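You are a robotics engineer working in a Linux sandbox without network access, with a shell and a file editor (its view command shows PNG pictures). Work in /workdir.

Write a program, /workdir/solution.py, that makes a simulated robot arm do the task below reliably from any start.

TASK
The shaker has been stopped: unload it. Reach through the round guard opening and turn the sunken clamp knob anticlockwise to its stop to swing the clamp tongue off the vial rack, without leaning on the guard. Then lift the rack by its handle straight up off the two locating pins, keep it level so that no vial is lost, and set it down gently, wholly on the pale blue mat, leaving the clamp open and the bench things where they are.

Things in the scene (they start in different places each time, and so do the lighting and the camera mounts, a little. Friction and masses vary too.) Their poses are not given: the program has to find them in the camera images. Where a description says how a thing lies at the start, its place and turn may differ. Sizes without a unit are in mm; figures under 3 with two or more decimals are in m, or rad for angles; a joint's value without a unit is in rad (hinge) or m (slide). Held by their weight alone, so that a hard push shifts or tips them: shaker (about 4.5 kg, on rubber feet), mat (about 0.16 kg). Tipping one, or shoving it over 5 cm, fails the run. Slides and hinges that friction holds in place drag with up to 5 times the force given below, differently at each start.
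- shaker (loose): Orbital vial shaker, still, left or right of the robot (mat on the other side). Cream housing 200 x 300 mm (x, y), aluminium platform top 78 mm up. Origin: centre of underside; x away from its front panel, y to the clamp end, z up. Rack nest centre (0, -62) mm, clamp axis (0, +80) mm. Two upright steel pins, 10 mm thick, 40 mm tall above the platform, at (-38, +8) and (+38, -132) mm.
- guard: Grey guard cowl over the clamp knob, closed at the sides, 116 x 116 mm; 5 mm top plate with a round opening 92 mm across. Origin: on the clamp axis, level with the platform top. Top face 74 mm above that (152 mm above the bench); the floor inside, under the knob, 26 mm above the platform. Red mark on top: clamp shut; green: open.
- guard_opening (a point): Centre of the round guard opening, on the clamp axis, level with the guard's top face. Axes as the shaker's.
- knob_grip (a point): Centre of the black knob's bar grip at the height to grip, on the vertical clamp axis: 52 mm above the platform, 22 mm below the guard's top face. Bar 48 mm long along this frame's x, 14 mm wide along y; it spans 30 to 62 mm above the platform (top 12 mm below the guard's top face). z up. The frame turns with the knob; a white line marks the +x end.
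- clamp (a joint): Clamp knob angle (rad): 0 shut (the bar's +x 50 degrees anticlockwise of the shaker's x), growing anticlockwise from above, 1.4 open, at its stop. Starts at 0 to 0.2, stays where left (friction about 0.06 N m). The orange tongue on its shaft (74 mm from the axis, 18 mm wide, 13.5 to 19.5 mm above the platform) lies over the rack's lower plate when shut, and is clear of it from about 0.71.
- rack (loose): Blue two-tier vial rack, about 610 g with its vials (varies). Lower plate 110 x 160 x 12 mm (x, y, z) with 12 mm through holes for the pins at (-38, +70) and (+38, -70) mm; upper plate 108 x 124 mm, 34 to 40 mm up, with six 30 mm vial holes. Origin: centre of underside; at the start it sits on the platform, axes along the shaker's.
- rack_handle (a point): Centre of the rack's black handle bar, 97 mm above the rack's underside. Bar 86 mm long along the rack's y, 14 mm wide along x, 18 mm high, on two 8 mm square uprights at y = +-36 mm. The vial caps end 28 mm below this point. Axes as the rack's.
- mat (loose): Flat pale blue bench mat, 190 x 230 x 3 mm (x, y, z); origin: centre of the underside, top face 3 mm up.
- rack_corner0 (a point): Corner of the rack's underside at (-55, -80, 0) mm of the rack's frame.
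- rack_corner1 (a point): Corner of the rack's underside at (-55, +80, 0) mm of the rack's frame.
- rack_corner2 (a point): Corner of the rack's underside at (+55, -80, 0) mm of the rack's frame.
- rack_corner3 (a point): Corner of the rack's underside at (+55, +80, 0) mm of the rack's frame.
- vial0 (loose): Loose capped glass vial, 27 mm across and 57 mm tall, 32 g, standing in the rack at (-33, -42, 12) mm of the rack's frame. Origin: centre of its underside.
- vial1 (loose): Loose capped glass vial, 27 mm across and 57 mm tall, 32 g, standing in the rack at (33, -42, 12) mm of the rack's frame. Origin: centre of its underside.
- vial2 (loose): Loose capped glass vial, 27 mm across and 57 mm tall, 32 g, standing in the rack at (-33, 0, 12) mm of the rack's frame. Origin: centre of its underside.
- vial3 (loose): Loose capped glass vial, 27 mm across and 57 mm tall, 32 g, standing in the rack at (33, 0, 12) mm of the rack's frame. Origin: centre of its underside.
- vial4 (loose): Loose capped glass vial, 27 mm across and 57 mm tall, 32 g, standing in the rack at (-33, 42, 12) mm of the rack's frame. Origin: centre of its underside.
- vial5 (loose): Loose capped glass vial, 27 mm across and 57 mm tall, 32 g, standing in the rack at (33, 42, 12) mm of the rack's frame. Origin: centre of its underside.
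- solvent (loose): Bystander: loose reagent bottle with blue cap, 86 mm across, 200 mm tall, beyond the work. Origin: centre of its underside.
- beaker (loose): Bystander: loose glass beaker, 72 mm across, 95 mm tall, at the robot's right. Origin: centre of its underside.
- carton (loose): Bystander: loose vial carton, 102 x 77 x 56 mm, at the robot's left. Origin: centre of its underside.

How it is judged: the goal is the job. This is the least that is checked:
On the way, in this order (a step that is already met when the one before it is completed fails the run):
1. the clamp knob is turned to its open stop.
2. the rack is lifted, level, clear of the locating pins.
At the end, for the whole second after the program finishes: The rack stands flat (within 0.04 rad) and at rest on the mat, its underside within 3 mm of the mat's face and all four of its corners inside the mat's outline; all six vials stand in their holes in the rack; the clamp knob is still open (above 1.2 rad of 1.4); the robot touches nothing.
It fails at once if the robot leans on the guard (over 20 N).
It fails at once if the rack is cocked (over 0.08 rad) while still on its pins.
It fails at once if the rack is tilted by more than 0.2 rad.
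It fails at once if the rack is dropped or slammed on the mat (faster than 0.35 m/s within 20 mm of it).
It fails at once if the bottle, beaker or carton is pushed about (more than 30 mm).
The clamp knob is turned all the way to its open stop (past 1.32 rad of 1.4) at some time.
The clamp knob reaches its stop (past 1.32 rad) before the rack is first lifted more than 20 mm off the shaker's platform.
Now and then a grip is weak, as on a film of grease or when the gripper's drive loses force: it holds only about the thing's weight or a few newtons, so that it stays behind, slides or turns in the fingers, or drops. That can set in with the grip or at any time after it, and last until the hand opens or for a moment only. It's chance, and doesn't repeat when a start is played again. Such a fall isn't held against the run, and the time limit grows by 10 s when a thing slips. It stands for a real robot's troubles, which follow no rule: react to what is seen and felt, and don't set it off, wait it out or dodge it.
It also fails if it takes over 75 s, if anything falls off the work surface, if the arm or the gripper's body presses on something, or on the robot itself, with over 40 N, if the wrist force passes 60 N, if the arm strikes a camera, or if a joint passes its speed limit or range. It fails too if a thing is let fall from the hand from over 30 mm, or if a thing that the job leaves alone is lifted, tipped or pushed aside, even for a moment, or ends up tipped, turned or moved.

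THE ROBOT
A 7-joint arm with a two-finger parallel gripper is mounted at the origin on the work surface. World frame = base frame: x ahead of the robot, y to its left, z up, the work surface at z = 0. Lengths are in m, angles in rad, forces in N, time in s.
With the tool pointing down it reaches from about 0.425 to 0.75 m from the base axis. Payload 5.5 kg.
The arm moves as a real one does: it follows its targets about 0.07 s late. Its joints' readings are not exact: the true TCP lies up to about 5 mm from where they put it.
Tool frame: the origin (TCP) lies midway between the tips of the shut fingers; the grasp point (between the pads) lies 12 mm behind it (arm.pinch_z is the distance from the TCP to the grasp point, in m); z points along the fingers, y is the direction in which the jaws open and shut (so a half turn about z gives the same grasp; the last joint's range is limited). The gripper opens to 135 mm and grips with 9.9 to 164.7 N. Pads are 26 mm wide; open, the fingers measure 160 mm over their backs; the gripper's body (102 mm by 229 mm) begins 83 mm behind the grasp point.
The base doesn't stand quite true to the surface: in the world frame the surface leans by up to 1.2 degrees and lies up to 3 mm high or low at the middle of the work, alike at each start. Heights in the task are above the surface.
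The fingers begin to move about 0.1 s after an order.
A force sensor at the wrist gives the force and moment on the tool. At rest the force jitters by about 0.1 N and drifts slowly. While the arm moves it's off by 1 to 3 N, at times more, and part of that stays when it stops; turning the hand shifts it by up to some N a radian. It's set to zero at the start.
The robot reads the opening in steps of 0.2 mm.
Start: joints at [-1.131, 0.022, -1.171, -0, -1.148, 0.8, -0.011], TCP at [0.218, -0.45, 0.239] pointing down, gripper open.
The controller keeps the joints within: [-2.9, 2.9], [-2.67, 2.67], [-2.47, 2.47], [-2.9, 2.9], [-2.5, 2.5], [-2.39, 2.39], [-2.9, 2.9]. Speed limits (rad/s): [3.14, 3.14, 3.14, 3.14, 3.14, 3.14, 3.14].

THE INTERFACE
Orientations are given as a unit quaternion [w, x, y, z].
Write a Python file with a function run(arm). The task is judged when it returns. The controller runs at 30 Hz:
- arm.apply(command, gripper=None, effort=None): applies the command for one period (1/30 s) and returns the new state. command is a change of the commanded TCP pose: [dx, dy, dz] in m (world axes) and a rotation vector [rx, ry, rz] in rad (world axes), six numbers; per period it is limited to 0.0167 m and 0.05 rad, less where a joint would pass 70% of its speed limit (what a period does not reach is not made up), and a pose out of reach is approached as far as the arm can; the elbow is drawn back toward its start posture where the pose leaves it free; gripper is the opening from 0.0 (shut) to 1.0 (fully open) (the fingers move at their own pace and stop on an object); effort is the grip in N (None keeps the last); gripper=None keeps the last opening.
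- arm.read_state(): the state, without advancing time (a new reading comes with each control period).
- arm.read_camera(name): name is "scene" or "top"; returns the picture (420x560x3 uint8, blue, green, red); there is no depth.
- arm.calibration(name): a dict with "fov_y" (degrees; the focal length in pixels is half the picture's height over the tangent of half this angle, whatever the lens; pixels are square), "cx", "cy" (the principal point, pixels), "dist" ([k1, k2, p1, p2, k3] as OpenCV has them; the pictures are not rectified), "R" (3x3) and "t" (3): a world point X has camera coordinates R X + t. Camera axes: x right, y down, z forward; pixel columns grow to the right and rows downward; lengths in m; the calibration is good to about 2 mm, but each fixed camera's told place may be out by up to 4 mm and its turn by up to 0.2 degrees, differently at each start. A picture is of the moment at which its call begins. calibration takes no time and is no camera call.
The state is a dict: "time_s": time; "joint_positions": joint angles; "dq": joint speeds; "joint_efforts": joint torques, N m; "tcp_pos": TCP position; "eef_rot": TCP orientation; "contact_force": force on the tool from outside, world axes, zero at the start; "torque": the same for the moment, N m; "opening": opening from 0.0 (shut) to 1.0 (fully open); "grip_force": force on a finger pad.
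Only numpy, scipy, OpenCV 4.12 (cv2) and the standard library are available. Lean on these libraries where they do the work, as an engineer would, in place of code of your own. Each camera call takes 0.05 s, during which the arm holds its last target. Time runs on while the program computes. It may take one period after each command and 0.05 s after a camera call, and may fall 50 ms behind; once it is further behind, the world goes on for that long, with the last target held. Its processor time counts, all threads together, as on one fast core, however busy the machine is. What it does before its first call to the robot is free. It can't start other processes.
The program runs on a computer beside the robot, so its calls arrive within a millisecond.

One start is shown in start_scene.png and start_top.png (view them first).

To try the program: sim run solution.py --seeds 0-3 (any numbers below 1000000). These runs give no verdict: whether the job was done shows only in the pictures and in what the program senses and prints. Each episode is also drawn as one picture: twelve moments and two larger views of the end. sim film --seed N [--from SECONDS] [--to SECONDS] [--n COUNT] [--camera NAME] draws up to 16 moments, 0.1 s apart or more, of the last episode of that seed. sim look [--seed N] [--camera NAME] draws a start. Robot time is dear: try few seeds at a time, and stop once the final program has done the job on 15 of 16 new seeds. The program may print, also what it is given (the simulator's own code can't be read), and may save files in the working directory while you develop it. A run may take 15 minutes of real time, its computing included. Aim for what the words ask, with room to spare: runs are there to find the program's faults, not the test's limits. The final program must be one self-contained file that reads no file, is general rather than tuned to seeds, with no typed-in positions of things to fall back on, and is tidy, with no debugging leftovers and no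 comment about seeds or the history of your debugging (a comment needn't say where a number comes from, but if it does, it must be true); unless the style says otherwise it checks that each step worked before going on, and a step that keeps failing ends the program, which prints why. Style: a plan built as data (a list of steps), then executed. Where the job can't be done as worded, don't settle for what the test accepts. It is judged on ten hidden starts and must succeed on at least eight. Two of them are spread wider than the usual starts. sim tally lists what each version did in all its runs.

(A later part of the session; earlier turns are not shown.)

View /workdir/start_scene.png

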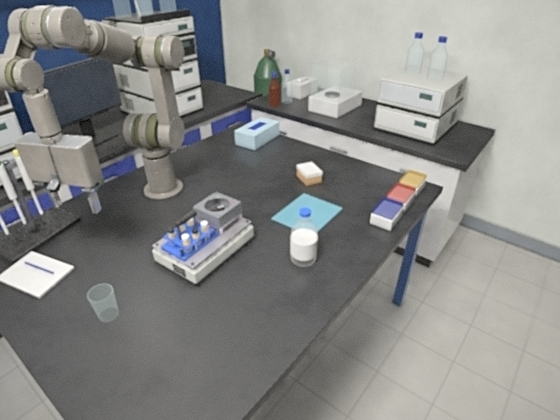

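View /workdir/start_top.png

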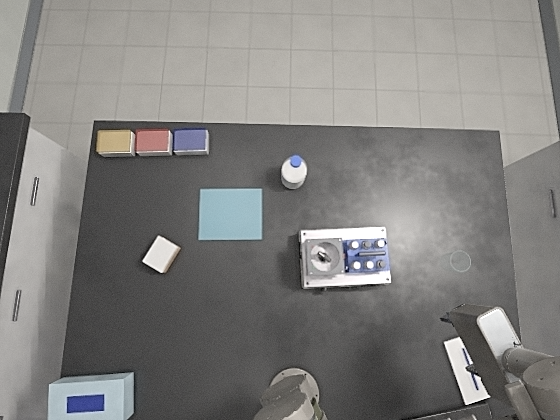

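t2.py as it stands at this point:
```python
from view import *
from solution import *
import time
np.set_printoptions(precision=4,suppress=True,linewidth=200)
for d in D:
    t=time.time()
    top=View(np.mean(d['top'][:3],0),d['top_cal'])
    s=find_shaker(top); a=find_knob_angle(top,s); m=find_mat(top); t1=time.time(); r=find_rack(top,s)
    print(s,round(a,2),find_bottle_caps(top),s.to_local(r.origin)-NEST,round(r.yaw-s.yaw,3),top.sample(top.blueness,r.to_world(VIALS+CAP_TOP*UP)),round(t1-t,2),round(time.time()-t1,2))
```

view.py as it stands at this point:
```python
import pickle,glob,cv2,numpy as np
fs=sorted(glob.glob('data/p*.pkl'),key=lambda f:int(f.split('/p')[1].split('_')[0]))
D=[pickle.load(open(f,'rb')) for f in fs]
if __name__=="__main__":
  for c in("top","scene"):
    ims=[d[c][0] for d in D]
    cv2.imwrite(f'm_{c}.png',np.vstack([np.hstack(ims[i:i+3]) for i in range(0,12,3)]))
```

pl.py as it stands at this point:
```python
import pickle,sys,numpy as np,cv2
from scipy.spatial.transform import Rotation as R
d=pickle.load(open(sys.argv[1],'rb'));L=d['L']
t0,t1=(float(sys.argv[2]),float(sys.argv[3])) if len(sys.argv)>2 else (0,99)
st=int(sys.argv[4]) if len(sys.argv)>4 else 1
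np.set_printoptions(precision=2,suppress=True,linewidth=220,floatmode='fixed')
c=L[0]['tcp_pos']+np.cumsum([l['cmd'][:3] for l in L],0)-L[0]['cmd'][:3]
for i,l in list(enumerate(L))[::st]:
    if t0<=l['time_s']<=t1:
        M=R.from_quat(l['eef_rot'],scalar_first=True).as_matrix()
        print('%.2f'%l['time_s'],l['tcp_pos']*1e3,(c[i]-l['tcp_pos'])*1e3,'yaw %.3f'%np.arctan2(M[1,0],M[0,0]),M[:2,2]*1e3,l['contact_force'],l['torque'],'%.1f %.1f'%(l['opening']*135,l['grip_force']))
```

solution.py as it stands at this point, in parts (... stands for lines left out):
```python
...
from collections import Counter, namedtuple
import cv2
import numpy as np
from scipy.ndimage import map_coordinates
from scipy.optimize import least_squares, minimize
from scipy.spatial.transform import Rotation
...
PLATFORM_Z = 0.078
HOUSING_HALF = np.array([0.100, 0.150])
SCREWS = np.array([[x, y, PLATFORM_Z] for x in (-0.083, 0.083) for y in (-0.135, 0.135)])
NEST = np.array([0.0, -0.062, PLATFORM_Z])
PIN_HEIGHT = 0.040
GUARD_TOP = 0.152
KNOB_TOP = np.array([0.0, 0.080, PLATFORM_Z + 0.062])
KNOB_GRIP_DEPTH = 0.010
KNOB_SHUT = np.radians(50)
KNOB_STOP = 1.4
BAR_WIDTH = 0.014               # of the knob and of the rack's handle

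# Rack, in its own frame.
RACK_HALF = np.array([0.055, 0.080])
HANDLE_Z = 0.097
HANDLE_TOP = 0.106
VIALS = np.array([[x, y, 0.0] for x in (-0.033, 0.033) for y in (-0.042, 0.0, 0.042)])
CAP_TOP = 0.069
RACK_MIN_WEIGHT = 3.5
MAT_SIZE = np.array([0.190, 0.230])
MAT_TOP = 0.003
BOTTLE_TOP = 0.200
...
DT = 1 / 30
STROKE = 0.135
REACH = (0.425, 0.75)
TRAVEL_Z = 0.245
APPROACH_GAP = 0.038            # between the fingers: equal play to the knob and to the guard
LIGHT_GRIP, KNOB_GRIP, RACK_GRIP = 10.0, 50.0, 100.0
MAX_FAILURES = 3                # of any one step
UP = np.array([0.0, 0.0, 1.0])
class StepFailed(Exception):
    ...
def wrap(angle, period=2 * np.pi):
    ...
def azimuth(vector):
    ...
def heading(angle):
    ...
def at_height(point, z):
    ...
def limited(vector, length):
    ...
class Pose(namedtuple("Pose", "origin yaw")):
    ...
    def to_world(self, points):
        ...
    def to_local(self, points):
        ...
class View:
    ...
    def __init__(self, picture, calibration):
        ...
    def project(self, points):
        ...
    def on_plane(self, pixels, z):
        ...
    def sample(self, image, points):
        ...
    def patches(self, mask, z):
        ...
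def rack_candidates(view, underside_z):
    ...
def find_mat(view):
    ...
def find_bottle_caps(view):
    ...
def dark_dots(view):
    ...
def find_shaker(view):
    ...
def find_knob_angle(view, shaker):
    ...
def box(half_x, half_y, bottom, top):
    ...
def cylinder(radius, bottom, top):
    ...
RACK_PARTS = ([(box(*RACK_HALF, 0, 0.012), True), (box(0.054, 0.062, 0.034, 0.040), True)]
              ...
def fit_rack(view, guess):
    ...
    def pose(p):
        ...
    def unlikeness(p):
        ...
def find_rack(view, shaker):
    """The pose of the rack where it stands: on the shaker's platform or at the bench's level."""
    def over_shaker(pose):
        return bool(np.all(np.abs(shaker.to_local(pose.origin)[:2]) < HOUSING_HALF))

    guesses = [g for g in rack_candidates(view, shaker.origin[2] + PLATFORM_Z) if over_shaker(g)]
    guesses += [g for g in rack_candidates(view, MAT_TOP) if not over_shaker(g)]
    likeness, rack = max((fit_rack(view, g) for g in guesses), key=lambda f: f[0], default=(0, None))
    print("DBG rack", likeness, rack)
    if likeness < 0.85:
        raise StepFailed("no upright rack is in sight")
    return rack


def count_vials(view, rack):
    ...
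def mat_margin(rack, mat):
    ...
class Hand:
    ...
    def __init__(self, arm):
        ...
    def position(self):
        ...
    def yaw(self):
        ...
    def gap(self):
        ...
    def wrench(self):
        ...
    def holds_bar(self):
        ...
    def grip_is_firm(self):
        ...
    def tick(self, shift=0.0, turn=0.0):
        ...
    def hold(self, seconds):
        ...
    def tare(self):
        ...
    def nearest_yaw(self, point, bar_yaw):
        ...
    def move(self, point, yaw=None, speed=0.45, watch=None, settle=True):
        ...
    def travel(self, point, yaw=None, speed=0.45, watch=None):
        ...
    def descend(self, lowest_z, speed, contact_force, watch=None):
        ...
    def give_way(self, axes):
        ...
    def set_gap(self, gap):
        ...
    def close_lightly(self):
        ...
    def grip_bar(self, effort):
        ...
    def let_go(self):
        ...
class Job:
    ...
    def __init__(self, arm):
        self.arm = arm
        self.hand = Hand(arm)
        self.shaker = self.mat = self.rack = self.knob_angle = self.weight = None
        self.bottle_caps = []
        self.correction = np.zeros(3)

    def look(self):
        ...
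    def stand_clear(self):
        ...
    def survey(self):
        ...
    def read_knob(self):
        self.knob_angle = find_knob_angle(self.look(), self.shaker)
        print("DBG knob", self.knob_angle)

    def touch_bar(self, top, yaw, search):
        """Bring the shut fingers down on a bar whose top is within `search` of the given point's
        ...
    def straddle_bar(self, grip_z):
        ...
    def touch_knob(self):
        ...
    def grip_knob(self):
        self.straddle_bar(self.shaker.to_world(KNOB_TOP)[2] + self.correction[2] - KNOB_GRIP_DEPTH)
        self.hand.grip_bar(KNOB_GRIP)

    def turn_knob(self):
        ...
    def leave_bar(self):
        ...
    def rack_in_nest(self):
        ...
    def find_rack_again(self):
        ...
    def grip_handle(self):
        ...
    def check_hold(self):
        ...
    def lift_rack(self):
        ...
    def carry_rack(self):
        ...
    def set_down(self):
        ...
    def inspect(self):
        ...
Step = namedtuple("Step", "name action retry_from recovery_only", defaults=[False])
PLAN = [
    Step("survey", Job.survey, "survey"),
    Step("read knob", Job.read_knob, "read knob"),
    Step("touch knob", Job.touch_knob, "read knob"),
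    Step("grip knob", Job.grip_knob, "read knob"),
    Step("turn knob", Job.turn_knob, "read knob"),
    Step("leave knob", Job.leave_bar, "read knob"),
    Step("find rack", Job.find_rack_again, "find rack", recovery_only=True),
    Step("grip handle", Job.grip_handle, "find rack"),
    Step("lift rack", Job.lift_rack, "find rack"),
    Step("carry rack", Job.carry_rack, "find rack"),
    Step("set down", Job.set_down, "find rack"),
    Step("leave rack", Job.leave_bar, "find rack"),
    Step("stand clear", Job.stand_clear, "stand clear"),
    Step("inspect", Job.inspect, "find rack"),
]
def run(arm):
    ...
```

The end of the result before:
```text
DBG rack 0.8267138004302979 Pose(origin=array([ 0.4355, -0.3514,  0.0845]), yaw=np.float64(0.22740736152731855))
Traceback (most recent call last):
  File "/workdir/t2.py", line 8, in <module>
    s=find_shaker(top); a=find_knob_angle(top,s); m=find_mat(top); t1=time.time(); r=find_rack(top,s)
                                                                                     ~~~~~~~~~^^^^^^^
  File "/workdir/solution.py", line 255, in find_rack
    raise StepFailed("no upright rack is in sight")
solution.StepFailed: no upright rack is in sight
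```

```bash
cd /workdir; sed -i 's/likeness < 0.85/likeness < 0.75/' solution.py; python3 t2.py | sed 's/np.float64//;s/Pose(origin=array//' ; cat > t3.py <<'E'
from view import *
from solution import *
ims=[]
for d in D:
    top=View(np.mean(d['top'][:3],0),d['top_cal'])
    s=find_shaker(top); u,v=top.project([s.to_world(NEST)])[0].astype(int)
    ims.append(cv2.resize((top.blueness[v-40:v+40,u-40:u+40]*255).astype(np.uint8),None,fx=4,fy=4,interpolation=0))
cv2.imwrite('m.png',np.vstack([np.hstack(ims[i:i+4]) for i in range(0,12,4)]))
E
python3 t3.py
```

View /workdir/m.png

```text
DBG rack 0.8267138004302979 ([ 0.4355, -0.3514,  0.0845]), yaw=(0.22740736152731855))
([ 0.4212, -0.2908,  0.0065]), yaw=(0.22486219193333712)) 0.2 [array([ 0.7968, -0.0035,  0.2   ])] [ 0.0004 -0.0002  0.    ] 0.003 [0.3478 0.0115 0.0012 0.     0.2088 0.0045] 0.33 0.31
DBG rack 0.9495840668678284 ([0.5867, 0.0618, 0.0794]), yaw=(-0.24962903602024705))
([0.6026, 0.1209, 0.0014]), yaw=(-0.24308490157367713)) 0.32 [array([0.7788, 0.1272, 0.2   ])] [-0.0012  0.0008  0.    ] -0.007 [0.0538 0.     0.     0.0003 0.1902 0.0047] 0.12 0.32
DBG rack 0.934148371219635 ([0.4584, 0.2401, 0.0763]), yaw=(-0.19326933680997788))
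([ 0.4712,  0.3004, -0.0017]), yaw=(-0.20373035797136518)) 0.06 [array([0.7958, 0.0815, 0.2   ])] [-0.0004  0.0004  0.    ] 0.01 [0.0284 0.     0.0015 0.0069 0.1159 0.0027] 0.12 0.27
DBG rack 0.8737390637397766 ([ 0.5104, -0.2685,  0.0855]), yaw=(-0.10643202478071506))
([ 0.5172, -0.2072,  0.0075]), yaw=(-0.1107267361528339)) 0.32 [array([ 0.5305, -0.2708,  0.2   ]), array([ 0.7354, -0.0754,  0.2   ])] [0.0001 0.0003 0.    ] 0.004 [0.2841 0.0521 0.0428 0.0523 0.2224 0.0604] 0.16 0.3
DBG rack 0.9496070742607117 ([0.6161, 0.0815, 0.0729]), yaw=(-0.2135926483114756))
([ 0.63  ,  0.1417, -0.0051]), yaw=(-0.21145451323550324)) 0.18 [array([ 0.8046, -0.0266,  0.2   ])] [-0.001   0.0003  0.    ] -0.002 [0.0762 0.0064 0.     0.0093 0.098  0.0013] 0.13 0.31
DBG rack 0.8855976462364197 ([ 0.4576, -0.2328,  0.0868]), yaw=(0.041772157341771164))
([ 0.4548, -0.1722,  0.0088]), yaw=(0.04068172653449764)) 0.16 [array([0.7868, 0.0524, 0.2   ])] [0.0003 0.0014 0.    ] 0.001 [0.1476 0.     0.0004 0.0008 0.1666 0.0045] 0.15 0.3
DBG rack 0.9403924345970154 ([0.4925, 0.1353, 0.0757]), yaw=(-0.060156587291426755))
([ 0.4971,  0.1971, -0.0023]), yaw=(-0.060095455218501126)) 0.18 [array([0.7917, 0.1042, 0.2   ])] [-0.0008  0.      0.    ] -0.0 [0.0822 0.     0.     0.     0.1146 0.0028] 0.12 0.45
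DBG rack 0.9413982033729553 ([0.5354, 0.1481, 0.076 ]), yaw=(0.1427260224781688))
([ 0.5272,  0.2095, -0.002 ]), yaw=(0.14426210724806143)) 0.1 [array([0.8062, 0.0826, 0.2   ])] [-0.0007  0.0001  0.    ] -0.002 [0.0314 0.     0.     0.     0.0478 0.    ] 0.14 0.28
DBG rack 0.8585512042045593 ([ 0.4452, -0.3222,  0.0861]), yaw=(-0.13506689137570793))
([ 0.4534, -0.2604,  0.0081]), yaw=(-0.13488767909226462)) 0.28 [array([0.7796, 0.0722, 0.2   ])] [ 0.0002 -0.0004  0.    ] -0.0 [0.3816 0.1382 0.0704 0.0393 0.3396 0.0858] 0.13 0.28
DBG rack 0.8066146969795227 ([ 0.4452, -0.349 ,  0.0888]), yaw=(0.1369039019849045))
([ 0.4367, -0.2884,  0.0108]), yaw=(0.13693297850614083)) 0.22 [array([ 0.7527, -0.0996,  0.2   ])] [0.0002 0.0008 0.    ] -0.0 [0.0864 0.001  0.     0.     0.0496 0.    ] 0.16 0.31
DBG rack 0.9409573674201965 ([0.6028, 0.1387, 0.0744]), yaw=(-0.18156978860764267))
([ 0.6146,  0.1994, -0.0036]), yaw=(-0.1775086078433845)) 0.12 [array([0.7847, 0.0068, 0.2   ])] [-0.0009  0.0002  0.    ] -0.004 [0.0957 0.0149 0.0111 0.     0.1134 0.0085] 0.12 0.3
DBG rack 0.9477434754371643 ([0.4831, 0.09  , 0.0759]), yaw=(-0.24178120453798632))
([ 0.4983,  0.1497, -0.0021]), yaw=(-0.23259919678266083)) 0.24 [array([0.7718, 0.0599, 0.2   ])] [-0.001   0.0004  0.    ] -0.009 [0.0047 0.     0.     0.     0.0429 0.    ] 0.17 0.26
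```

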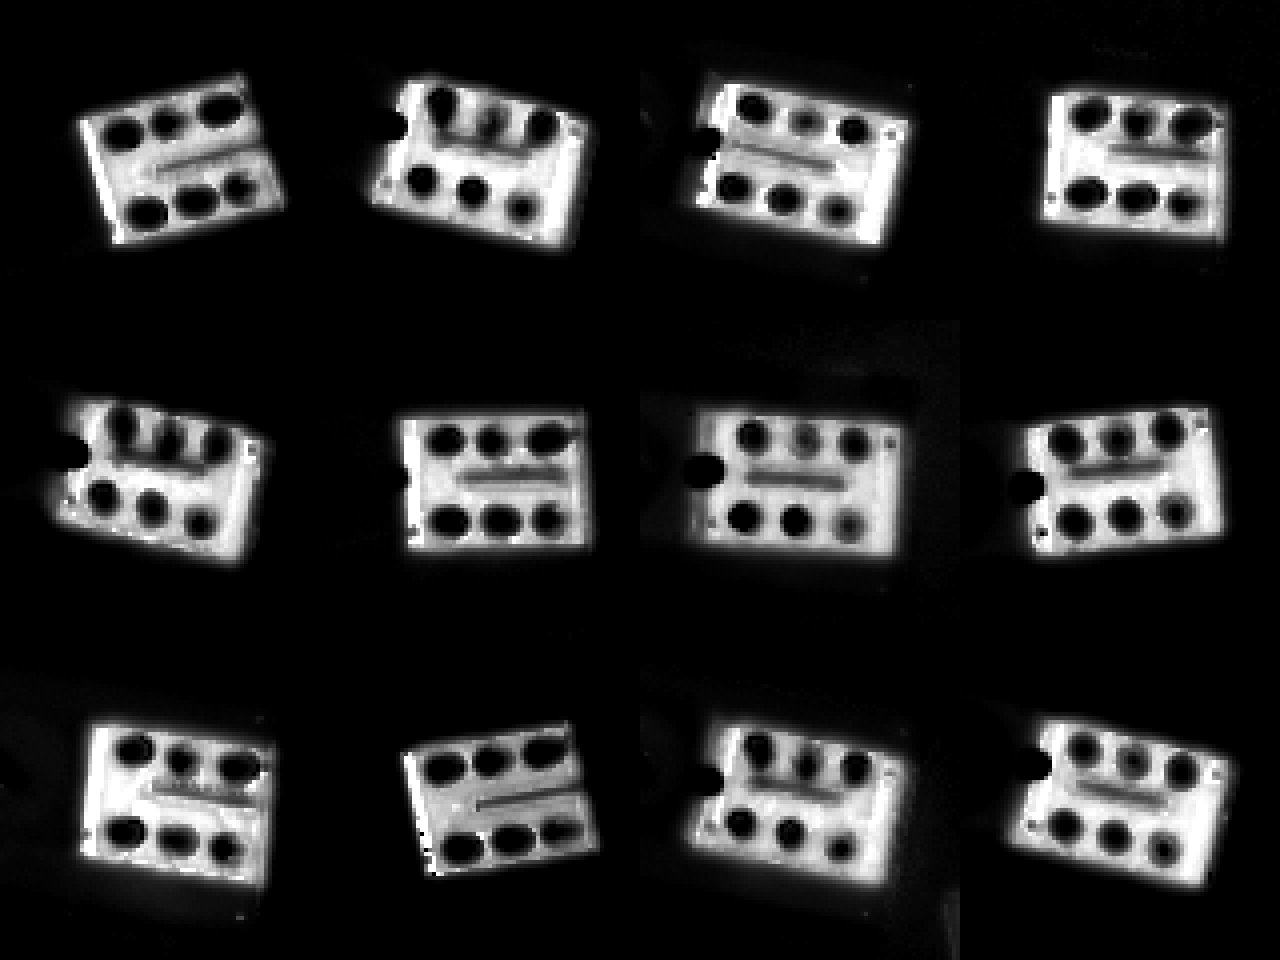

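```bash
cd /workdir; python3 - <<'E'
s=open('solution.py').read()
s=s.replace("KNOB_STOP = 1.4\n","KNOB_START_MAX = 0.2\nKNOB_STOP = 1.4\n")
s=s.replace("""        print("DBG knob", self.knob_angle)
""","""        print("DBG knob", self.knob_angle)
        if not self.knob_gripped:
            self.knob_angle = min(self.knob_angle, KNOB_START_MAX)
""")
s=s.replace("        self.hand.grip_bar(KNOB_GRIP)\n","        self.knob_gripped = True\n        self.hand.grip_bar(KNOB_GRIP)\n")
s=s.replace("        self.bottle_caps = []\n","        self.bottle_caps = []\n        self.knob_gripped = False\n")
open('solution.py','w').write(s)
E
cat > go.sh <<'E'
cat solution.py log.py > dev.py; sim run dev.py --seeds $1 | sed 's/np.float64//g;s/Pose(origin=array//g;s/DBG //' | awk '/^    [a-z ]+ [0-9.]+$/ && !/knob 0|knob 1\.[0-4][0-9]{3}|weight/ {printf "%s |", $0; next} {print}' | sed 's/|    /| /g'
E
bash go.sh 2-5
```

```text
seed 2: ran (35.46 s, 0.31 s of it while the program computed)
  peaks (forces smoothed over 0.04 s; joint_speed as a share of its limit): {'wrist_N': 22.84, 'joint_speed': 0.35}
  printed:
    survey 0.0 | ([ 0.4712,  0.3005, -0.0017]), yaw=(-0.20365409555240577)) ([ 0.5941, -0.2064,  0.003 ]), yaw=(-0.26587229321226236)) [array([0.7958, 0.0815, 0.2   ])]
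    read knob 0.0
    knob 0.06000000000000033
    touch knob 0.0
    short [-0.007  -0.0281  0.0005] -0.00010719954791671427
    grip knob 9.22 | grip -0.0035544390417560335 0.01413424829831311 [-2.1643 -0.9556 17.1025 -0.3081  0.4645 -0.0741]
    grip 0.0003292362691006905 0.01413424829831311 [ 4.2578 -5.0741 -0.8117 -1.2849 -1.1741 -0.0816]
    turn knob 13.89 | stop 1.410989779859223 0.6050758582065336 [-0.0024  0.0025 -0.0018]
    leave knob 16.96 | grip handle 17.86 | grip 0.0001332407910732713 0.01397543651968038 [-0.1293  0.0405  0.1245 -0.0013 -0.0477  0.0295]
    lift rack 22.62 | weight 6.399424587023421
    carry rack 24.19 | set down 27.56 | down [ 0.5918 -0.2044  0.0895] [-2.3145  1.2647 12.3208 -0.0424  0.3659 -0.0033] 0.08278527605433704
    leave rack 29.73 | stand clear 30.62 | inspect 33.83 | rack 0.9272274971008301 ([ 0.5948, -0.2044,  0.003 ]), yaw=(-0.26685686855717794))
    final 0.03281674799221104 6 1.4 [-0.0001  0.0001  0.    ]
    done: the rack stands on the mat and the clamp is open
    logs/223647105.pkl
seed 3: ran (31.46 s, 0.38 s of it while the program computed)
  peaks (forces smoothed over 0.04 s; joint_speed as a share of its limit): {'wrist_N': 35.82, 'joint_speed': 0.63}
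  printed:
    survey 0.0 | ([ 0.4548, -0.1722,  0.0087]), yaw=(0.040710165381971475)) ([0.4014, 0.2385, 0.003 ]), yaw=(-0.20589577493480604)) [array([0.7868, 0.0524, 0.2   ])]
    read knob 0.0
    knob 0.18000000000000044
    touch knob 0.0
    grip knob 6.51 | grip -0.0010819851433329663 0.015881177863273158 [-0.3869 -1.5808  9.8118 -0.4772  0.0471 -0.2018]
    turn knob 9.47 | stop 1.421339729031393 0.7173061778709838 [ 0.003   0.0022 -0.0048]
    leave knob 12.44 | grip handle 13.34 | grip -2.0777564264702133e-05 0.01397543651968038 [ 0.3624 -0.1113 -0.3968 -0.058  -0.1875  0.0009]
    lift rack 18.11 | weight 6.097745635028091
    carry rack 19.71 | set down 23.54 | down [0.4048 0.2412 0.0823] [-1.5822 -1.0169 10.7327  0.2009  0.0516  0.0194] 0.08348328258452238
    leave rack 26.31 | stand clear 27.21 | inspect 29.77 | rack 0.9263260960578918 ([0.4027, 0.2353, 0.003 ]), yaw=(-0.21390001201573144))
    final 0.03095593256379875 6 1.3000000000000014 [-0.0001  0.0006  0.    ]
    done: the rack stands on the mat and the clamp is open
    logs/223641289.pkl
seed 4: ran (30.87 s, 0.33 s of it while the program computed)
  peaks (forces smoothed over 0.04 s; joint_speed as a share of its limit): {'wrist_N': 18.03, 'joint_speed': 0.32}
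  printed:
    survey 0.0 | ([ 0.63  ,  0.1416, -0.0051]), yaw=(-0.21147460281719876)) ([ 0.4958, -0.2494,  0.003 ]), yaw=(-0.1981897851626071)) [array([ 0.8046, -0.0266,  0.2   ])]
    read knob 0.0
    knob 0.18000000000000044
    touch knob 0.0
    grip knob 7.21 | grip 0.0001460198801571833 0.015881177863273158 [ 1.5868 -1.7733  0.7664 -0.5381 -0.4706 -0.186 ]
    turn knob 10.18 | stop 1.4225401709021772 0.719011810953349 [0.0042 0.0042 0.0047]
    leave knob 13.14 | grip handle 14.04 | grip 0.0002583851610048006 0.01397543651968038 [-0.2246  0.3755  0.3569  0.0712  0.006   0.0148]
    lift rack 18.81 | weight 6.590682866533195
    carry rack 20.41 | set down 23.34 | down [ 0.5002 -0.2463  0.0906] [-2.3359  1.3917 16.3743  0.1348  0.5125 -0.0309] 0.08339106465935363
    leave rack 25.54 | stand clear 26.44 | inspect 29.24 | rack 0.9208418130874634 ([ 0.4931, -0.246 ,  0.003 ]), yaw=(-0.21109211771766662))
    final 0.03138025601946265 6 1.4 [-0.0002 -0.0001  0.    ]
    done: the rack stands on the mat and the clamp is open
    logs/223641589.pkl
seed 5: ran (33.18 s, 0.3 s of it while the program computed)
  peaks (forces smoothed over 0.04 s; joint_speed as a share of its limit): {'wrist_N': 21.82, 'joint_speed': 0.64}
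  printed:
    survey 0.0 | ([ 0.5172, -0.2072,  0.0074]), yaw=(-0.11049099981357946)) ([0.5757, 0.1164, 0.003 ]), yaw=(-0.276726672025152)) [array([ 0.7351, -0.0758,  0.2   ])]
    read knob 0.0
    knob 0.32000000000000056
    touch knob 0.0
    grip knob 6.38 | grip -0.004398944505038508 0.01413424829831311 [ 2.9094 -0.9981 20.5961 -0.3485 -0.8564 -0.0771]
    grip 1.97137250059023e-05 0.01413424829831311 [ 0.2844 -0.2356 -0.3733 -0.152  -0.1804 -0.0729]
    turn knob 11.04 | stop 1.4177822592814004 0.6991798892429465 [ 0.005  -0.0011 -0.0026]
    leave knob 13.94 | grip handle 14.84 | grip -1.654156577463728e-05 0.01397543651968038 [ 0.4049 -0.1088 -0.487  -0.095  -0.1839 -0.0354]
    lift rack 19.61 | weight 5.327274444536715
    carry rack 21.21 | set down 24.68 | down [0.5812 0.1154 0.085 ] [-1.7371 -0.3896  8.878   0.2406  0.0878  0.051 ] 0.08344038282113005
    leave rack 27.24 | stand clear 28.14 | inspect 31.57 | rack 0.9356902837753296 ([0.5771, 0.114 , 0.003 ]), yaw=(-0.2814991215378466))
    final 0.03260162496297063 6 1.3800000000000014 [-0.0003  0.      0.    ]
    done: the rack stands on the mat and the clamp is open
    logs/223643189.pkl
seed 2 drawn, picture: /workdir/pics/film_18_2.png
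seed 3 drawn, picture: /workdir/pics/film_18_3.png
seed 4 drawn, picture: /workdir/pics/film_18_4.png
seed 5 drawn, picture: /workdir/pics/film_18_5.png
4 run
```

```bash
cd /workdir; cat > pk.py <<'E'
import pickle,sys,numpy as np
from scipy.spatial.transform import Rotation as R
np.set_printoptions(precision=1,suppress=True,linewidth=220)
for f in sys.argv[1:]:
    L=pickle.load(open(f,'rb'))['L']
    t=np.array([l['time_s'] for l in L]);F=np.array([l['contact_force'] for l in L]);q=np.array([l['joint_positions'] for l in L])
    tilt=[np.linalg.norm(R.from_quat(l['eef_rot'],scalar_first=True).as_matrix()[:2,2]) for l in L]
    n=np.linalg.norm(F,axis=1); print(f,'maxcmd %.4f'%max(np.linalg.norm(l['cmd'][:3]) for l in L),'tilt %.3f@%.1f'%(max(tilt),t[np.argmax(tilt)]),q.min(0),q.max(0))
    print('  ',[(int(s),int(n[(t>=s)&(t<s+1)].max())) for s in range(int(t[-1])) if ((t>=s)&(t<s+1)).any() and n[(t>=s)&(t<s+1)].max()>14])
E
python3 pk.py logs/22364*; python3 pl.py logs/223641289.pkl 7.9 13.4 3;python3 pl.py logs/223641289.pkl 13.3 18.2 4
```

View /workdir/pics/film_18_3.png

```text
logs/223641289.pkl maxcmd 0.0156 tilt 0.013@29.1 [-1.1 -0.1 -1.6 -0.  -1.2  0.5 -0. ] [ 1.1  0.1 -1.1  0.  -1.1  0.9  2.3]
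   [(9, 20), (10, 21), (11, 36), (12, 33)]
logs/223641589.pkl maxcmd 0.0153 tilt 0.012@27.4 [-1.2 -0.1 -1.3 -0.  -1.2  0.6 -1.8] [ 0.3  0.6 -0.6  0.  -0.8  1.2 -0. ]
   [(10, 20), (11, 19), (12, 18), (13, 15)]
logs/223643189.pkl maxcmd 0.0149 tilt 0.012@3.1 [-1.1 -0.1 -1.3 -0.  -1.2  0.6 -0. ] [ 1.1  0.3 -0.9  0.  -1.   1.   2. ]
   [(8, 22), (9, 22), (12, 15), (13, 21), (14, 16)]
logs/223647105.pkl maxcmd 0.0194 tilt 0.012@27.1 [-1.2 -0.1 -1.3 -0.  -1.2  0.7 -1.6] [ 0.7  0.4 -0.8  0.  -0.9  1.   0.1]
   [(11, 25)]
7.97 [451.85 -92.38 129.08] [-0.28  0.06 -2.18] yaw 1.094 [ 1.03 -0.17] [ 0.12 -0.80 -0.19] [ 0.01 -0.04  0.00] 38.0 0.0
8.07 [451.95 -92.36 127.39] [-0.37  0.04 -2.29] yaw 1.094 [ 1.36 -0.22] [ 0.48 -1.11  0.04] [ 0.01 -0.04 -0.01] 38.0 0.0
8.18 [451.96 -92.39 125.69] [-0.39  0.07 -2.38] yaw 1.094 [ 1.55 -0.27] [ 0.34 -1.23 -0.24] [-0.01 -0.03 -0.01] 38.0 0.0
8.28 [452.00 -92.39 124.00] [-0.43  0.07 -1.90] yaw 1.094 [ 1.78 -0.31] [-0.06 -0.73 -0.30] [-0.00 -0.03  0.00] 38.0 0.0
8.38 [452.01 -92.39 123.46] [-0.44  0.07 -1.36] yaw 1.094 [ 1.86 -0.34] [ 0.15 -1.02 -0.23] [-0.02 -0.02 -0.01] 38.0 0.0
8.47 [452.05 -92.40 123.46] [-0.48  0.08 -1.36] yaw 1.094 [ 1.93 -0.33] [ 0.28 -1.09 -0.07] [-0.00 -0.02 -0.01] 38.0 0.0
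8.57 [452.11 -92.41 123.47] [-0.54  0.09 -1.37] yaw 1.094 [ 2.03 -0.37] [ 0.33 -1.10 -0.15] [-0.00 -0.02  0.00] 38.0 0.0
8.68 [452.11 -92.57 123.47] [-0.54  0.25 -1.37] yaw 1.094 [ 2.10 -0.37] [ 0.30 -0.96 -0.15] [-0.01 -0.02 -0.02] 34.8 0.0
8.78 [452.14 -92.79 123.48] [-0.57  0.46 -1.38] yaw 1.093 [ 2.22 -0.42] [ 0.18 -0.85 -0.17] [ 0.00 -0.02 -0.02] 27.3 0.0
8.88 [452.16 -92.85 123.51] [-0.59  0.53 -1.40] yaw 1.093 [ 2.30 -0.43] [ 0.21 -1.10 -0.20] [-0.01 -0.03 -0.01] 19.5 0.0
8.97 [452.53 -92.98 123.44] [-0.96  0.66 -1.34] yaw 1.093 [ 2.88 -0.61] [ 0.09 -3.08  3.74] [-0.55  0.02 -0.22] 15.9 9.9
9.07 [452.50 -92.98 123.33] [-0.93  0.66 -1.23] yaw 1.093 [ 2.64 -0.54] [ 0.02 -2.65  9.55] [-0.48  0.03 -0.20] 15.9 9.9
9.18 [452.53 -92.97 123.33] [-0.96  0.65 -1.23] yaw 1.093 [ 2.67 -0.57] [-0.06 -2.67  9.69] [-0.48  0.02 -0.21] 15.9 9.9
9.28 [452.98 -93.00 123.36] [-1.41  0.67 -1.26] yaw 1.093 [ 3.59 -0.63] [0.31 1.89 8.44] [ 0.62 -0.44 -0.25] 13.8 49.7
9.38 [453.00 -93.01 123.37] [-1.43  0.69 -1.27] yaw 1.093 [ 3.64 -0.66] [0.43 2.00 8.59] [ 0.63 -0.46 -0.23] 13.8 49.7
9.47 [453.00 -92.99 123.37] [-1.43  0.67 -1.26] yaw 1.093 [ 3.61 -0.65] [0.37 1.89 8.60] [ 0.66 -0.44 -0.25] 13.8 49.7
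9.57 [452.99 -93.03 123.37] [-1.42  0.97 -0.50] yaw 1.098 [ 3.61 -0.68] [0.78 1.52 8.84] [ 0.58 -0.51 -0.25] 13.8 49.7
9.68 [453.03 -93.03 123.36] [-1.38  1.18  0.23] yaw 1.128 [ 3.67 -0.70] [ 2.50 -0.05  7.73] [ 0.26 -0.97 -0.27] 13.8 49.7
9.78 [453.16 -93.08 123.39] [-1.24  1.28  0.81] yaw 1.176 [ 3.97 -0.76] [ 5.58 -1.28  6.21] [-0.24 -1.69 -0.28] 13.8 49.7
9.88 [453.35 -93.15 123.32] [-1.05  1.30  1.32] yaw 1.235 [ 4.11 -0.85] [ 4.26 -2.08 14.25] [-0.36 -1.24 -0.28] 13.8 49.7
9.97 [453.65 -93.19 123.33] [-0.80  0.93  2.22] yaw 1.295 [ 4.09 -0.85] [ 0.37 -1.71 12.45] [-0.31 -0.19 -0.25] 13.8 49.7
10.07 [453.92 -93.26 123.31] [-0.84  0.61  2.33] yaw 1.356 [ 3.74 -0.76] [-2.79 -0.09 15.36] [-0.16  0.76 -0.26] 13.8 49.7
10.18 [454.12 -93.32 123.31] [-0.88  0.43  2.34] yaw 1.416 [ 3.71 -0.78] [-3.36 -0.65 15.85] [-0.19  0.73 -0.25] 13.8 49.7
10.28 [454.31 -93.36 123.30] [-0.83  0.27  2.39] yaw 1.477 [ 3.71 -0.77] [-1.62 -0.91 15.18] [-0.17  0.55 -0.23] 13.8 49.7
10.38 [454.50 -93.37 123.31] [-0.79  0.20  2.39] yaw 1.537 [ 3.64 -0.73] [-2.13  0.99 15.27] [-0.02  0.54 -0.27] 13.8 49.7
10.47 [454.72 -93.42 123.32] [-0.80  0.28  2.41] yaw 1.597 [ 3.70 -0.75] [-1.39  1.45 14.66] [ 0.17  0.36 -0.26] 13.8 49.7
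10.57 [454.90 -93.43 123.32] [-0.68  0.38  2.40] yaw 1.657 [ 3.69 -0.69] [-0.21  2.93 14.40] [ 0.48  0.20 -0.27] 13.8 49.7
10.68 [455.14 -93.47 123.33] [-0.68  0.56  2.39] yaw 1.716 [ 3.65 -0.67] [-0.82  4.88 14.90] [ 0.93  0.25 -0.26] 13.8 49.7
10.78 [455.31 -93.46 123.32] [-0.55  0.78  2.35] yaw 1.776 [ 3.45 -0.54] [-0.58  7.37 14.73] [ 1.45  0.25 -0.28] 13.8 49.7
10.88 [455.52 -93.46 123.32] [-0.50  1.03  2.24] yaw 1.835 [ 3.46 -0.49] [ 0.01  9.80 16.58] [ 2.03  0.20 -0.29] 13.8 49.7
10.97 [455.71 -93.48 123.30] [-0.41  1.24  2.15] yaw 1.895 [ 3.44 -0.43] [ 0.60 12.63 17.95] [ 2.70  0.16 -0.30] 13.8 49.7
11.07 [455.90 -93.45 123.28] [-0.32  1.42  2.06] yaw 1.954 [ 3.36 -0.33] [ 0.22 16.46 18.65] [ 3.47  0.09 -0.31] 13.8 49.7
11.18 [456.08 -93.42 123.24] [-0.24  1.57  1.96] yaw 2.014 [ 3.32 -0.22] [ 1.13 21.69 20.44] [ 4.84 -0.19 -0.31] 13.8 49.8
11.28 [456.25 -93.40 123.23] [-0.16  1.76  1.79] yaw 2.073 [ 3.29 -0.11] [ 1.05 25.41 21.97] [ 5.77 -0.18 -0.35] 13.8 49.8
11.38 [456.43 -93.31 123.21] [-0.13  1.80  1.68] yaw 2.132 [3.31 0.13] [ 1.09 26.05 24.33] [ 5.79 -0.08 -0.33] 13.8 49.8
11.47 [456.58 -93.23 123.22] [-0.12  1.82  1.71] yaw 2.182 [3.30 0.32] [ 0.47 27.20 23.51] [ 6.09 -0.11 -0.34] 13.8 49.9
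11.57 [456.70 -93.07 123.18] [-0.12  1.77  1.74] yaw 2.217 [3.24 0.26] [-0.48 24.12 24.21] [ 5.38  0.12 -0.33] 13.8 49.9
11.68 [456.79 -93.01 123.19] [-0.14  1.76  1.77] yaw 2.240 [3.24 0.24] [-0.68 23.25 23.74] [ 5.24  0.21 -0.33] 13.8 49.9
11.78 [456.83 -92.98 123.19] [-0.13  1.77  1.76] yaw 2.256 [3.22 0.26] [-0.87 23.39 23.72] [ 5.24  0.22 -0.33] 13.8 49.9
11.88 [456.87 -92.95 123.21] [-0.14  1.77  1.75] yaw 2.268 [3.25 0.24] [-0.55 23.41 23.84] [ 5.19  0.22 -0.31] 13.8 49.9
11.97 [456.89 -92.92 123.18] [-0.10  1.77  1.79] yaw 2.280 [3.19 0.24] [-0.73 23.53 23.50] [ 5.22  0.24 -0.33] 13.8 49.9
12.07 [456.93 -92.88 123.18] [-0.12  1.76  1.78] yaw 2.292 [3.19 0.27] [-0.69 23.13 23.74] [ 5.18  0.23 -0.32] 13.8 49.9
12.18 [456.94 -92.85 123.18] [-0.09  1.74  1.78] yaw 2.304 [3.17 0.27] [-0.55 23.37 23.94] [ 5.17  0.20 -0.32] 13.8 49.9
12.28 [457.00 -92.83 123.21] [-0.12  1.74  1.75] yaw 2.316 [3.25 0.25] [-0.62 23.50 24.00] [ 5.19  0.20 -0.33] 13.8 49.9
12.38 [457.03 -92.83 123.21] [-0.12  1.78  1.76] yaw 2.328 [3.24 0.22] [-0.75 23.66 23.82] [ 5.21  0.19 -0.33] 13.8 50.0
12.47 [457.01 -92.81 123.16] [-0.07  1.76  1.80] yaw 2.338 [3.12 0.26] [-0.68 23.11 23.37] [ 5.22  0.14 -0.85] 13.8 50.2
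12.57 [457.04 -93.23 122.94] [-0.10  2.18  2.02] yaw 2.343 [ 2.98 -0.28] [-2.56 -3.91 -0.77] [-0.45  0.25 -0.02] 16.2 0.0
12.68 [457.38 -93.18 122.55] [-0.44  2.13  2.41] yaw 2.345 [ 2.91 -0.13] [-0.08  0.83 -0.24] [ 0.09 -0.02  0.01] 29.1 0.0
12.78 [456.27 -92.97 122.43] [0.67 1.92 3.03] yaw 2.345 [-0.00  0.46] [-1.20  0.33 -1.00] [ 0.03  0.12 -0.01] 31.6 0.0
12.88 [456.54 -92.79 125.12] [0.41 1.75 5.73] yaw 2.345 [-0.24  0.53] [-0.64  0.22 -1.19] [ 0.02  0.03 -0.00] 31.9 0.0
12.97 [458.79 -92.66 133.75] [-1.85  1.61  8.94] yaw 2.347 [ 2.98 -0.18] [ 0.72  0.72 -1.20] [ 0.00 -0.07  0.02] 31.9 0.0
13.07 [458.90 -92.15 147.36] [-1.96  1.10  9.89] yaw 2.349 [ 2.38 -0.05] [-0.21 -0.60  0.21] [0.01 0.01 0.00] 31.9 0.0
13.18 [458.15 -91.64 161.81] [-1.20  0.59  7.26] yaw 2.349 [0.92 0.26] [-0.15  0.26  0.16] [0.00 0.00 0.01] 31.9 0.0
13.28 [458.04 -91.42 172.05] [-1.10  0.38  2.42] yaw 2.350 [1.29 0.18] [-0.58 -0.84  0.86] [ 0.00 -0.01 -0.00] 31.9 0.0
13.38 [457.78 -91.28 175.41] [-0.84  0.19 -0.43] yaw 2.350 [1.03 0.22] [-0.04  0.03  0.67] [ 0.02 -0.00 -0.01] 31.9 0.0
13.41 [457.64 -91.24 175.49] [-0.69 -0.11 -0.43] yaw 2.350 [0.75 0.30] [-0.31 -0.05 -0.09] [-0.00 -0.01  0.01] 31.9 0.0
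13.54 [457.60 -92.03 176.73] [-0.50 -5.89  0.33] yaw 2.343 [1.10 0.26] [-0.94  1.28 -1.98] [0.17 0.00 0.01] 37.0 0.0
13.68 [ 456.99 -103.85  180.94] [  0.55 -12.58   1.76] yaw 2.276 [-0.20  0.55] [-0.66  0.95 -0.80] [ 0.14 -0.00  0.00] 38.0 0.0
13.81 [ 455.61 -127.38  187.97] [  2.62 -17.81   3.48] yaw 2.150 [-4.23  1.71] [-1.66 -0.45  0.22] [0.11 0.04 0.01] 38.0 0.0
13.94 [ 456.89 -158.89  197.70] [  2.12 -19.01   3.71] yaw 1.985 [-3.36  1.66] [-0.90 -0.01 -0.24] [ 0.00 -0.01  0.00] 38.0 0.0
14.07 [ 457.91 -190.28  207.31] [  1.79 -16.38   2.86] yaw 1.820 [-2.97  1.74] [-2.68 -0.80  1.42] [-0.06 -0.02 -0.01] 38.0 0.0
14.21 [ 458.63 -214.28  214.58] [  1.52 -10.88   1.23] yaw 1.695 [-2.78  1.78] [-0.66 -1.76  0.12] [-0.14 -0.01 -0.00] 38.0 0.0
14.34 [ 459.07 -226.71  218.23] [ 1.23 -5.02 -0.43] yaw 1.631 [-2.59  1.78] [ 0.43 -1.41 -0.32] [-0.09 -0.00 -0.01] 38.0 0.0
14.47 [ 459.88 -230.23  218.75] [ 0.43 -1.81 -0.84] yaw 1.616 [-1.30  1.18] [ 0.30 -0.64 -0.19] [-0.02 -0.02 -0.00] 38.0 0.0
14.61 [ 460.07 -230.99  218.54] [ 0.24 -1.05 -0.64] yaw 1.614 [-0.95  0.97] [ 0.16 -0.41 -0.19] [ 0.01 -0.04 -0.01] 38.0 0.0
14.74 [ 460.14 -231.52  218.47] [ 0.17 -0.53 -5.08] yaw 1.613 [-0.64  0.80] [-0.14 -0.05 -0.17] [ 0.02 -0.01  0.00] 38.0 0.0
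14.88 [ 459.50 -231.41  209.04] [ 0.81 -0.63 -9.56] yaw 1.612 [-3.86  2.52] [-0.05 -0.75  0.53] [-0.02 -0.02 -0.00] 38.0 0.0
15.01 [ 459.78 -231.69  193.78] [ 0.53 -0.35 -1.78] yaw 1.612 [-5.18  3.21] [-0.22 -1.00 -1.83] [ 0.01 -0.03 -0.01] 38.0 0.0
15.14 [ 459.69 -231.72  190.29] [ 0.62 -0.32  1.62] yaw 1.612 [-5.51  3.34] [-0.02 -0.22 -0.62] [0.01 0.01 0.00] 38.0 0.0
15.28 [ 460.23 -231.98  191.45] [ 0.08 -0.06  0.45] yaw 1.612 [-2.48  1.78] [-0.04 -0.51 -0.01] [-0.00 -0.03 -0.01] 38.0 0.0
15.41 [ 460.50 -232.15  192.09] [-0.19  0.11 -0.79] yaw 1.612 [-0.72  0.86] [ 0.32 -0.38  0.27] [ 0.01 -0.03  0.00] 38.0 0.0
15.54 [ 460.20 -232.62  190.51] [ 0.11  0.58 -1.60] yaw 1.611 [-0.70 -0.31] [ 0.50 -0.65 -0.14] [-0.02 -0.00  0.00] 38.0 0.0
15.68 [ 459.94 -232.62  188.06] [ 0.37  0.58 -1.56] yaw 1.611 [-1.06 -0.40] [ 0.62 -0.21 -0.06] [ 0.00 -0.03 -0.00] 38.0 0.0
15.81 [ 460.10 -232.70  185.71] [ 0.21  0.66 -1.60] yaw 1.611 [-0.67 -0.59] [ 0.43 -0.41 -0.29] [ 0.00 -0.03  0.01] 38.0 0.0
15.94 [ 460.24 -232.79  183.36] [ 0.07  0.75 -1.66] yaw 1.611 [-0.33 -0.77] [ 0.42 -0.53 -0.20] [-0.00 -0.02 -0.01] 38.0 0.0
16.07 [ 460.22 -232.79  180.96] [ 0.09  0.75 -1.66] yaw 1.611 [-0.35 -0.79] [-0.29 -0.34 -0.68] [ 0.01 -0.01 -0.01] 38.0 0.0
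16.21 [ 460.22 -232.78  178.58] [ 0.09  0.74 -1.68] yaw 1.611 [-0.34 -0.79] [ 0.49 -0.54  0.02] [ 0.01 -0.03 -0.00] 38.0 0.0
16.34 [ 460.20 -232.77  176.15] [ 0.11  0.73 -1.65] yaw 1.611 [-0.39 -0.76] [ 0.31 -0.54 -0.26] [-0.01 -0.01  0.02] 38.0 0.0
16.48 [ 460.20 -232.77  173.75] [ 0.11  0.73 -1.65] yaw 1.611 [-0.39 -0.75] [ 0.12 -0.48 -0.10] [ 0.00 -0.01  0.02] 38.0 0.0
16.61 [ 460.18 -232.77  171.35] [ 0.13  0.72 -1.65] yaw 1.611 [-0.43 -0.76] [ 0.15 -0.33  0.10] [ 0.01 -0.02  0.01] 38.0 0.0
16.74 [ 460.20 -232.78  168.96] [ 0.11  0.74 -1.66] yaw 1.611 [-0.36 -0.77] [ 0.34 -0.68 -0.16] [ 0.01 -0.01  0.01] 38.0 0.0
16.88 [ 460.19 -232.76  166.54] [ 0.12  0.71 -1.64] yaw 1.611 [-0.42 -0.73] [ 0.30 -0.01 -0.63] [ 0.01 -0.02 -0.01] 38.0 0.0
17.01 [ 460.17 -232.76  165.38] [ 0.14  0.71 -0.48] yaw 1.611 [-0.45 -0.74] [ 0.13 -0.32  0.02] [ 0.00 -0.01  0.00] 38.0 0.0
17.14 [ 460.18 -232.76  165.38] [ 0.13  0.72 -0.48] yaw 1.611 [-0.45 -0.73] [ 0.17 -0.20 -0.21] [-0.01 -0.02 -0.01] 38.0 0.0
17.27 [ 460.17 -232.75  165.37] [ 0.14  0.71 -0.47] yaw 1.611 [-0.47 -0.73] [ 0.20 -0.38 -0.19] [ 0.01 -0.03  0.00] 36.7 0.0
17.41 [ 460.18 -232.75  165.40] [ 0.13  0.71 -0.49] yaw 1.611 [-0.42 -0.73] [ 0.21 -0.34  0.02] [-0.01 -0.01 -0.01] 27.3 0.0
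17.54 [ 460.15 -232.74  165.35] [ 0.16  0.70 -0.45] yaw 1.611 [-0.52 -0.70] [ 0.21 -0.31 -0.05] [ 0.01 -0.00  0.01] 16.8 0.0
17.68 [ 460.19 -232.79  165.38] [ 0.10  0.74 -0.47] yaw 1.611 [-0.43 -0.77] [ 0.62 -0.60 -0.37] [-0.04 -0.19 -0.01] 14.0 10.0
17.81 [ 460.20 -232.77  165.39] [ 0.09  0.72 -0.49] yaw 1.611 [-0.39 -0.76] [ 0.58 -0.39 -0.47] [-0.05 -0.20  0.00] 14.0 10.0
17.94 [ 460.25 -232.80  165.39] [ 0.04  0.76 -0.48] yaw 1.611 [-0.27 -0.83] [-0.41 -0.01  0.18] [ 0.08  0.01 -0.02] 13.5 100.0
18.07 [ 460.26 -232.78  165.38] [ 0.02  0.74 -0.48] yaw 1.611 [-0.25 -0.81] [-0.41  0.01  0.28] [ 0.10 -0.01 -0.01] 13.5 100.0
```

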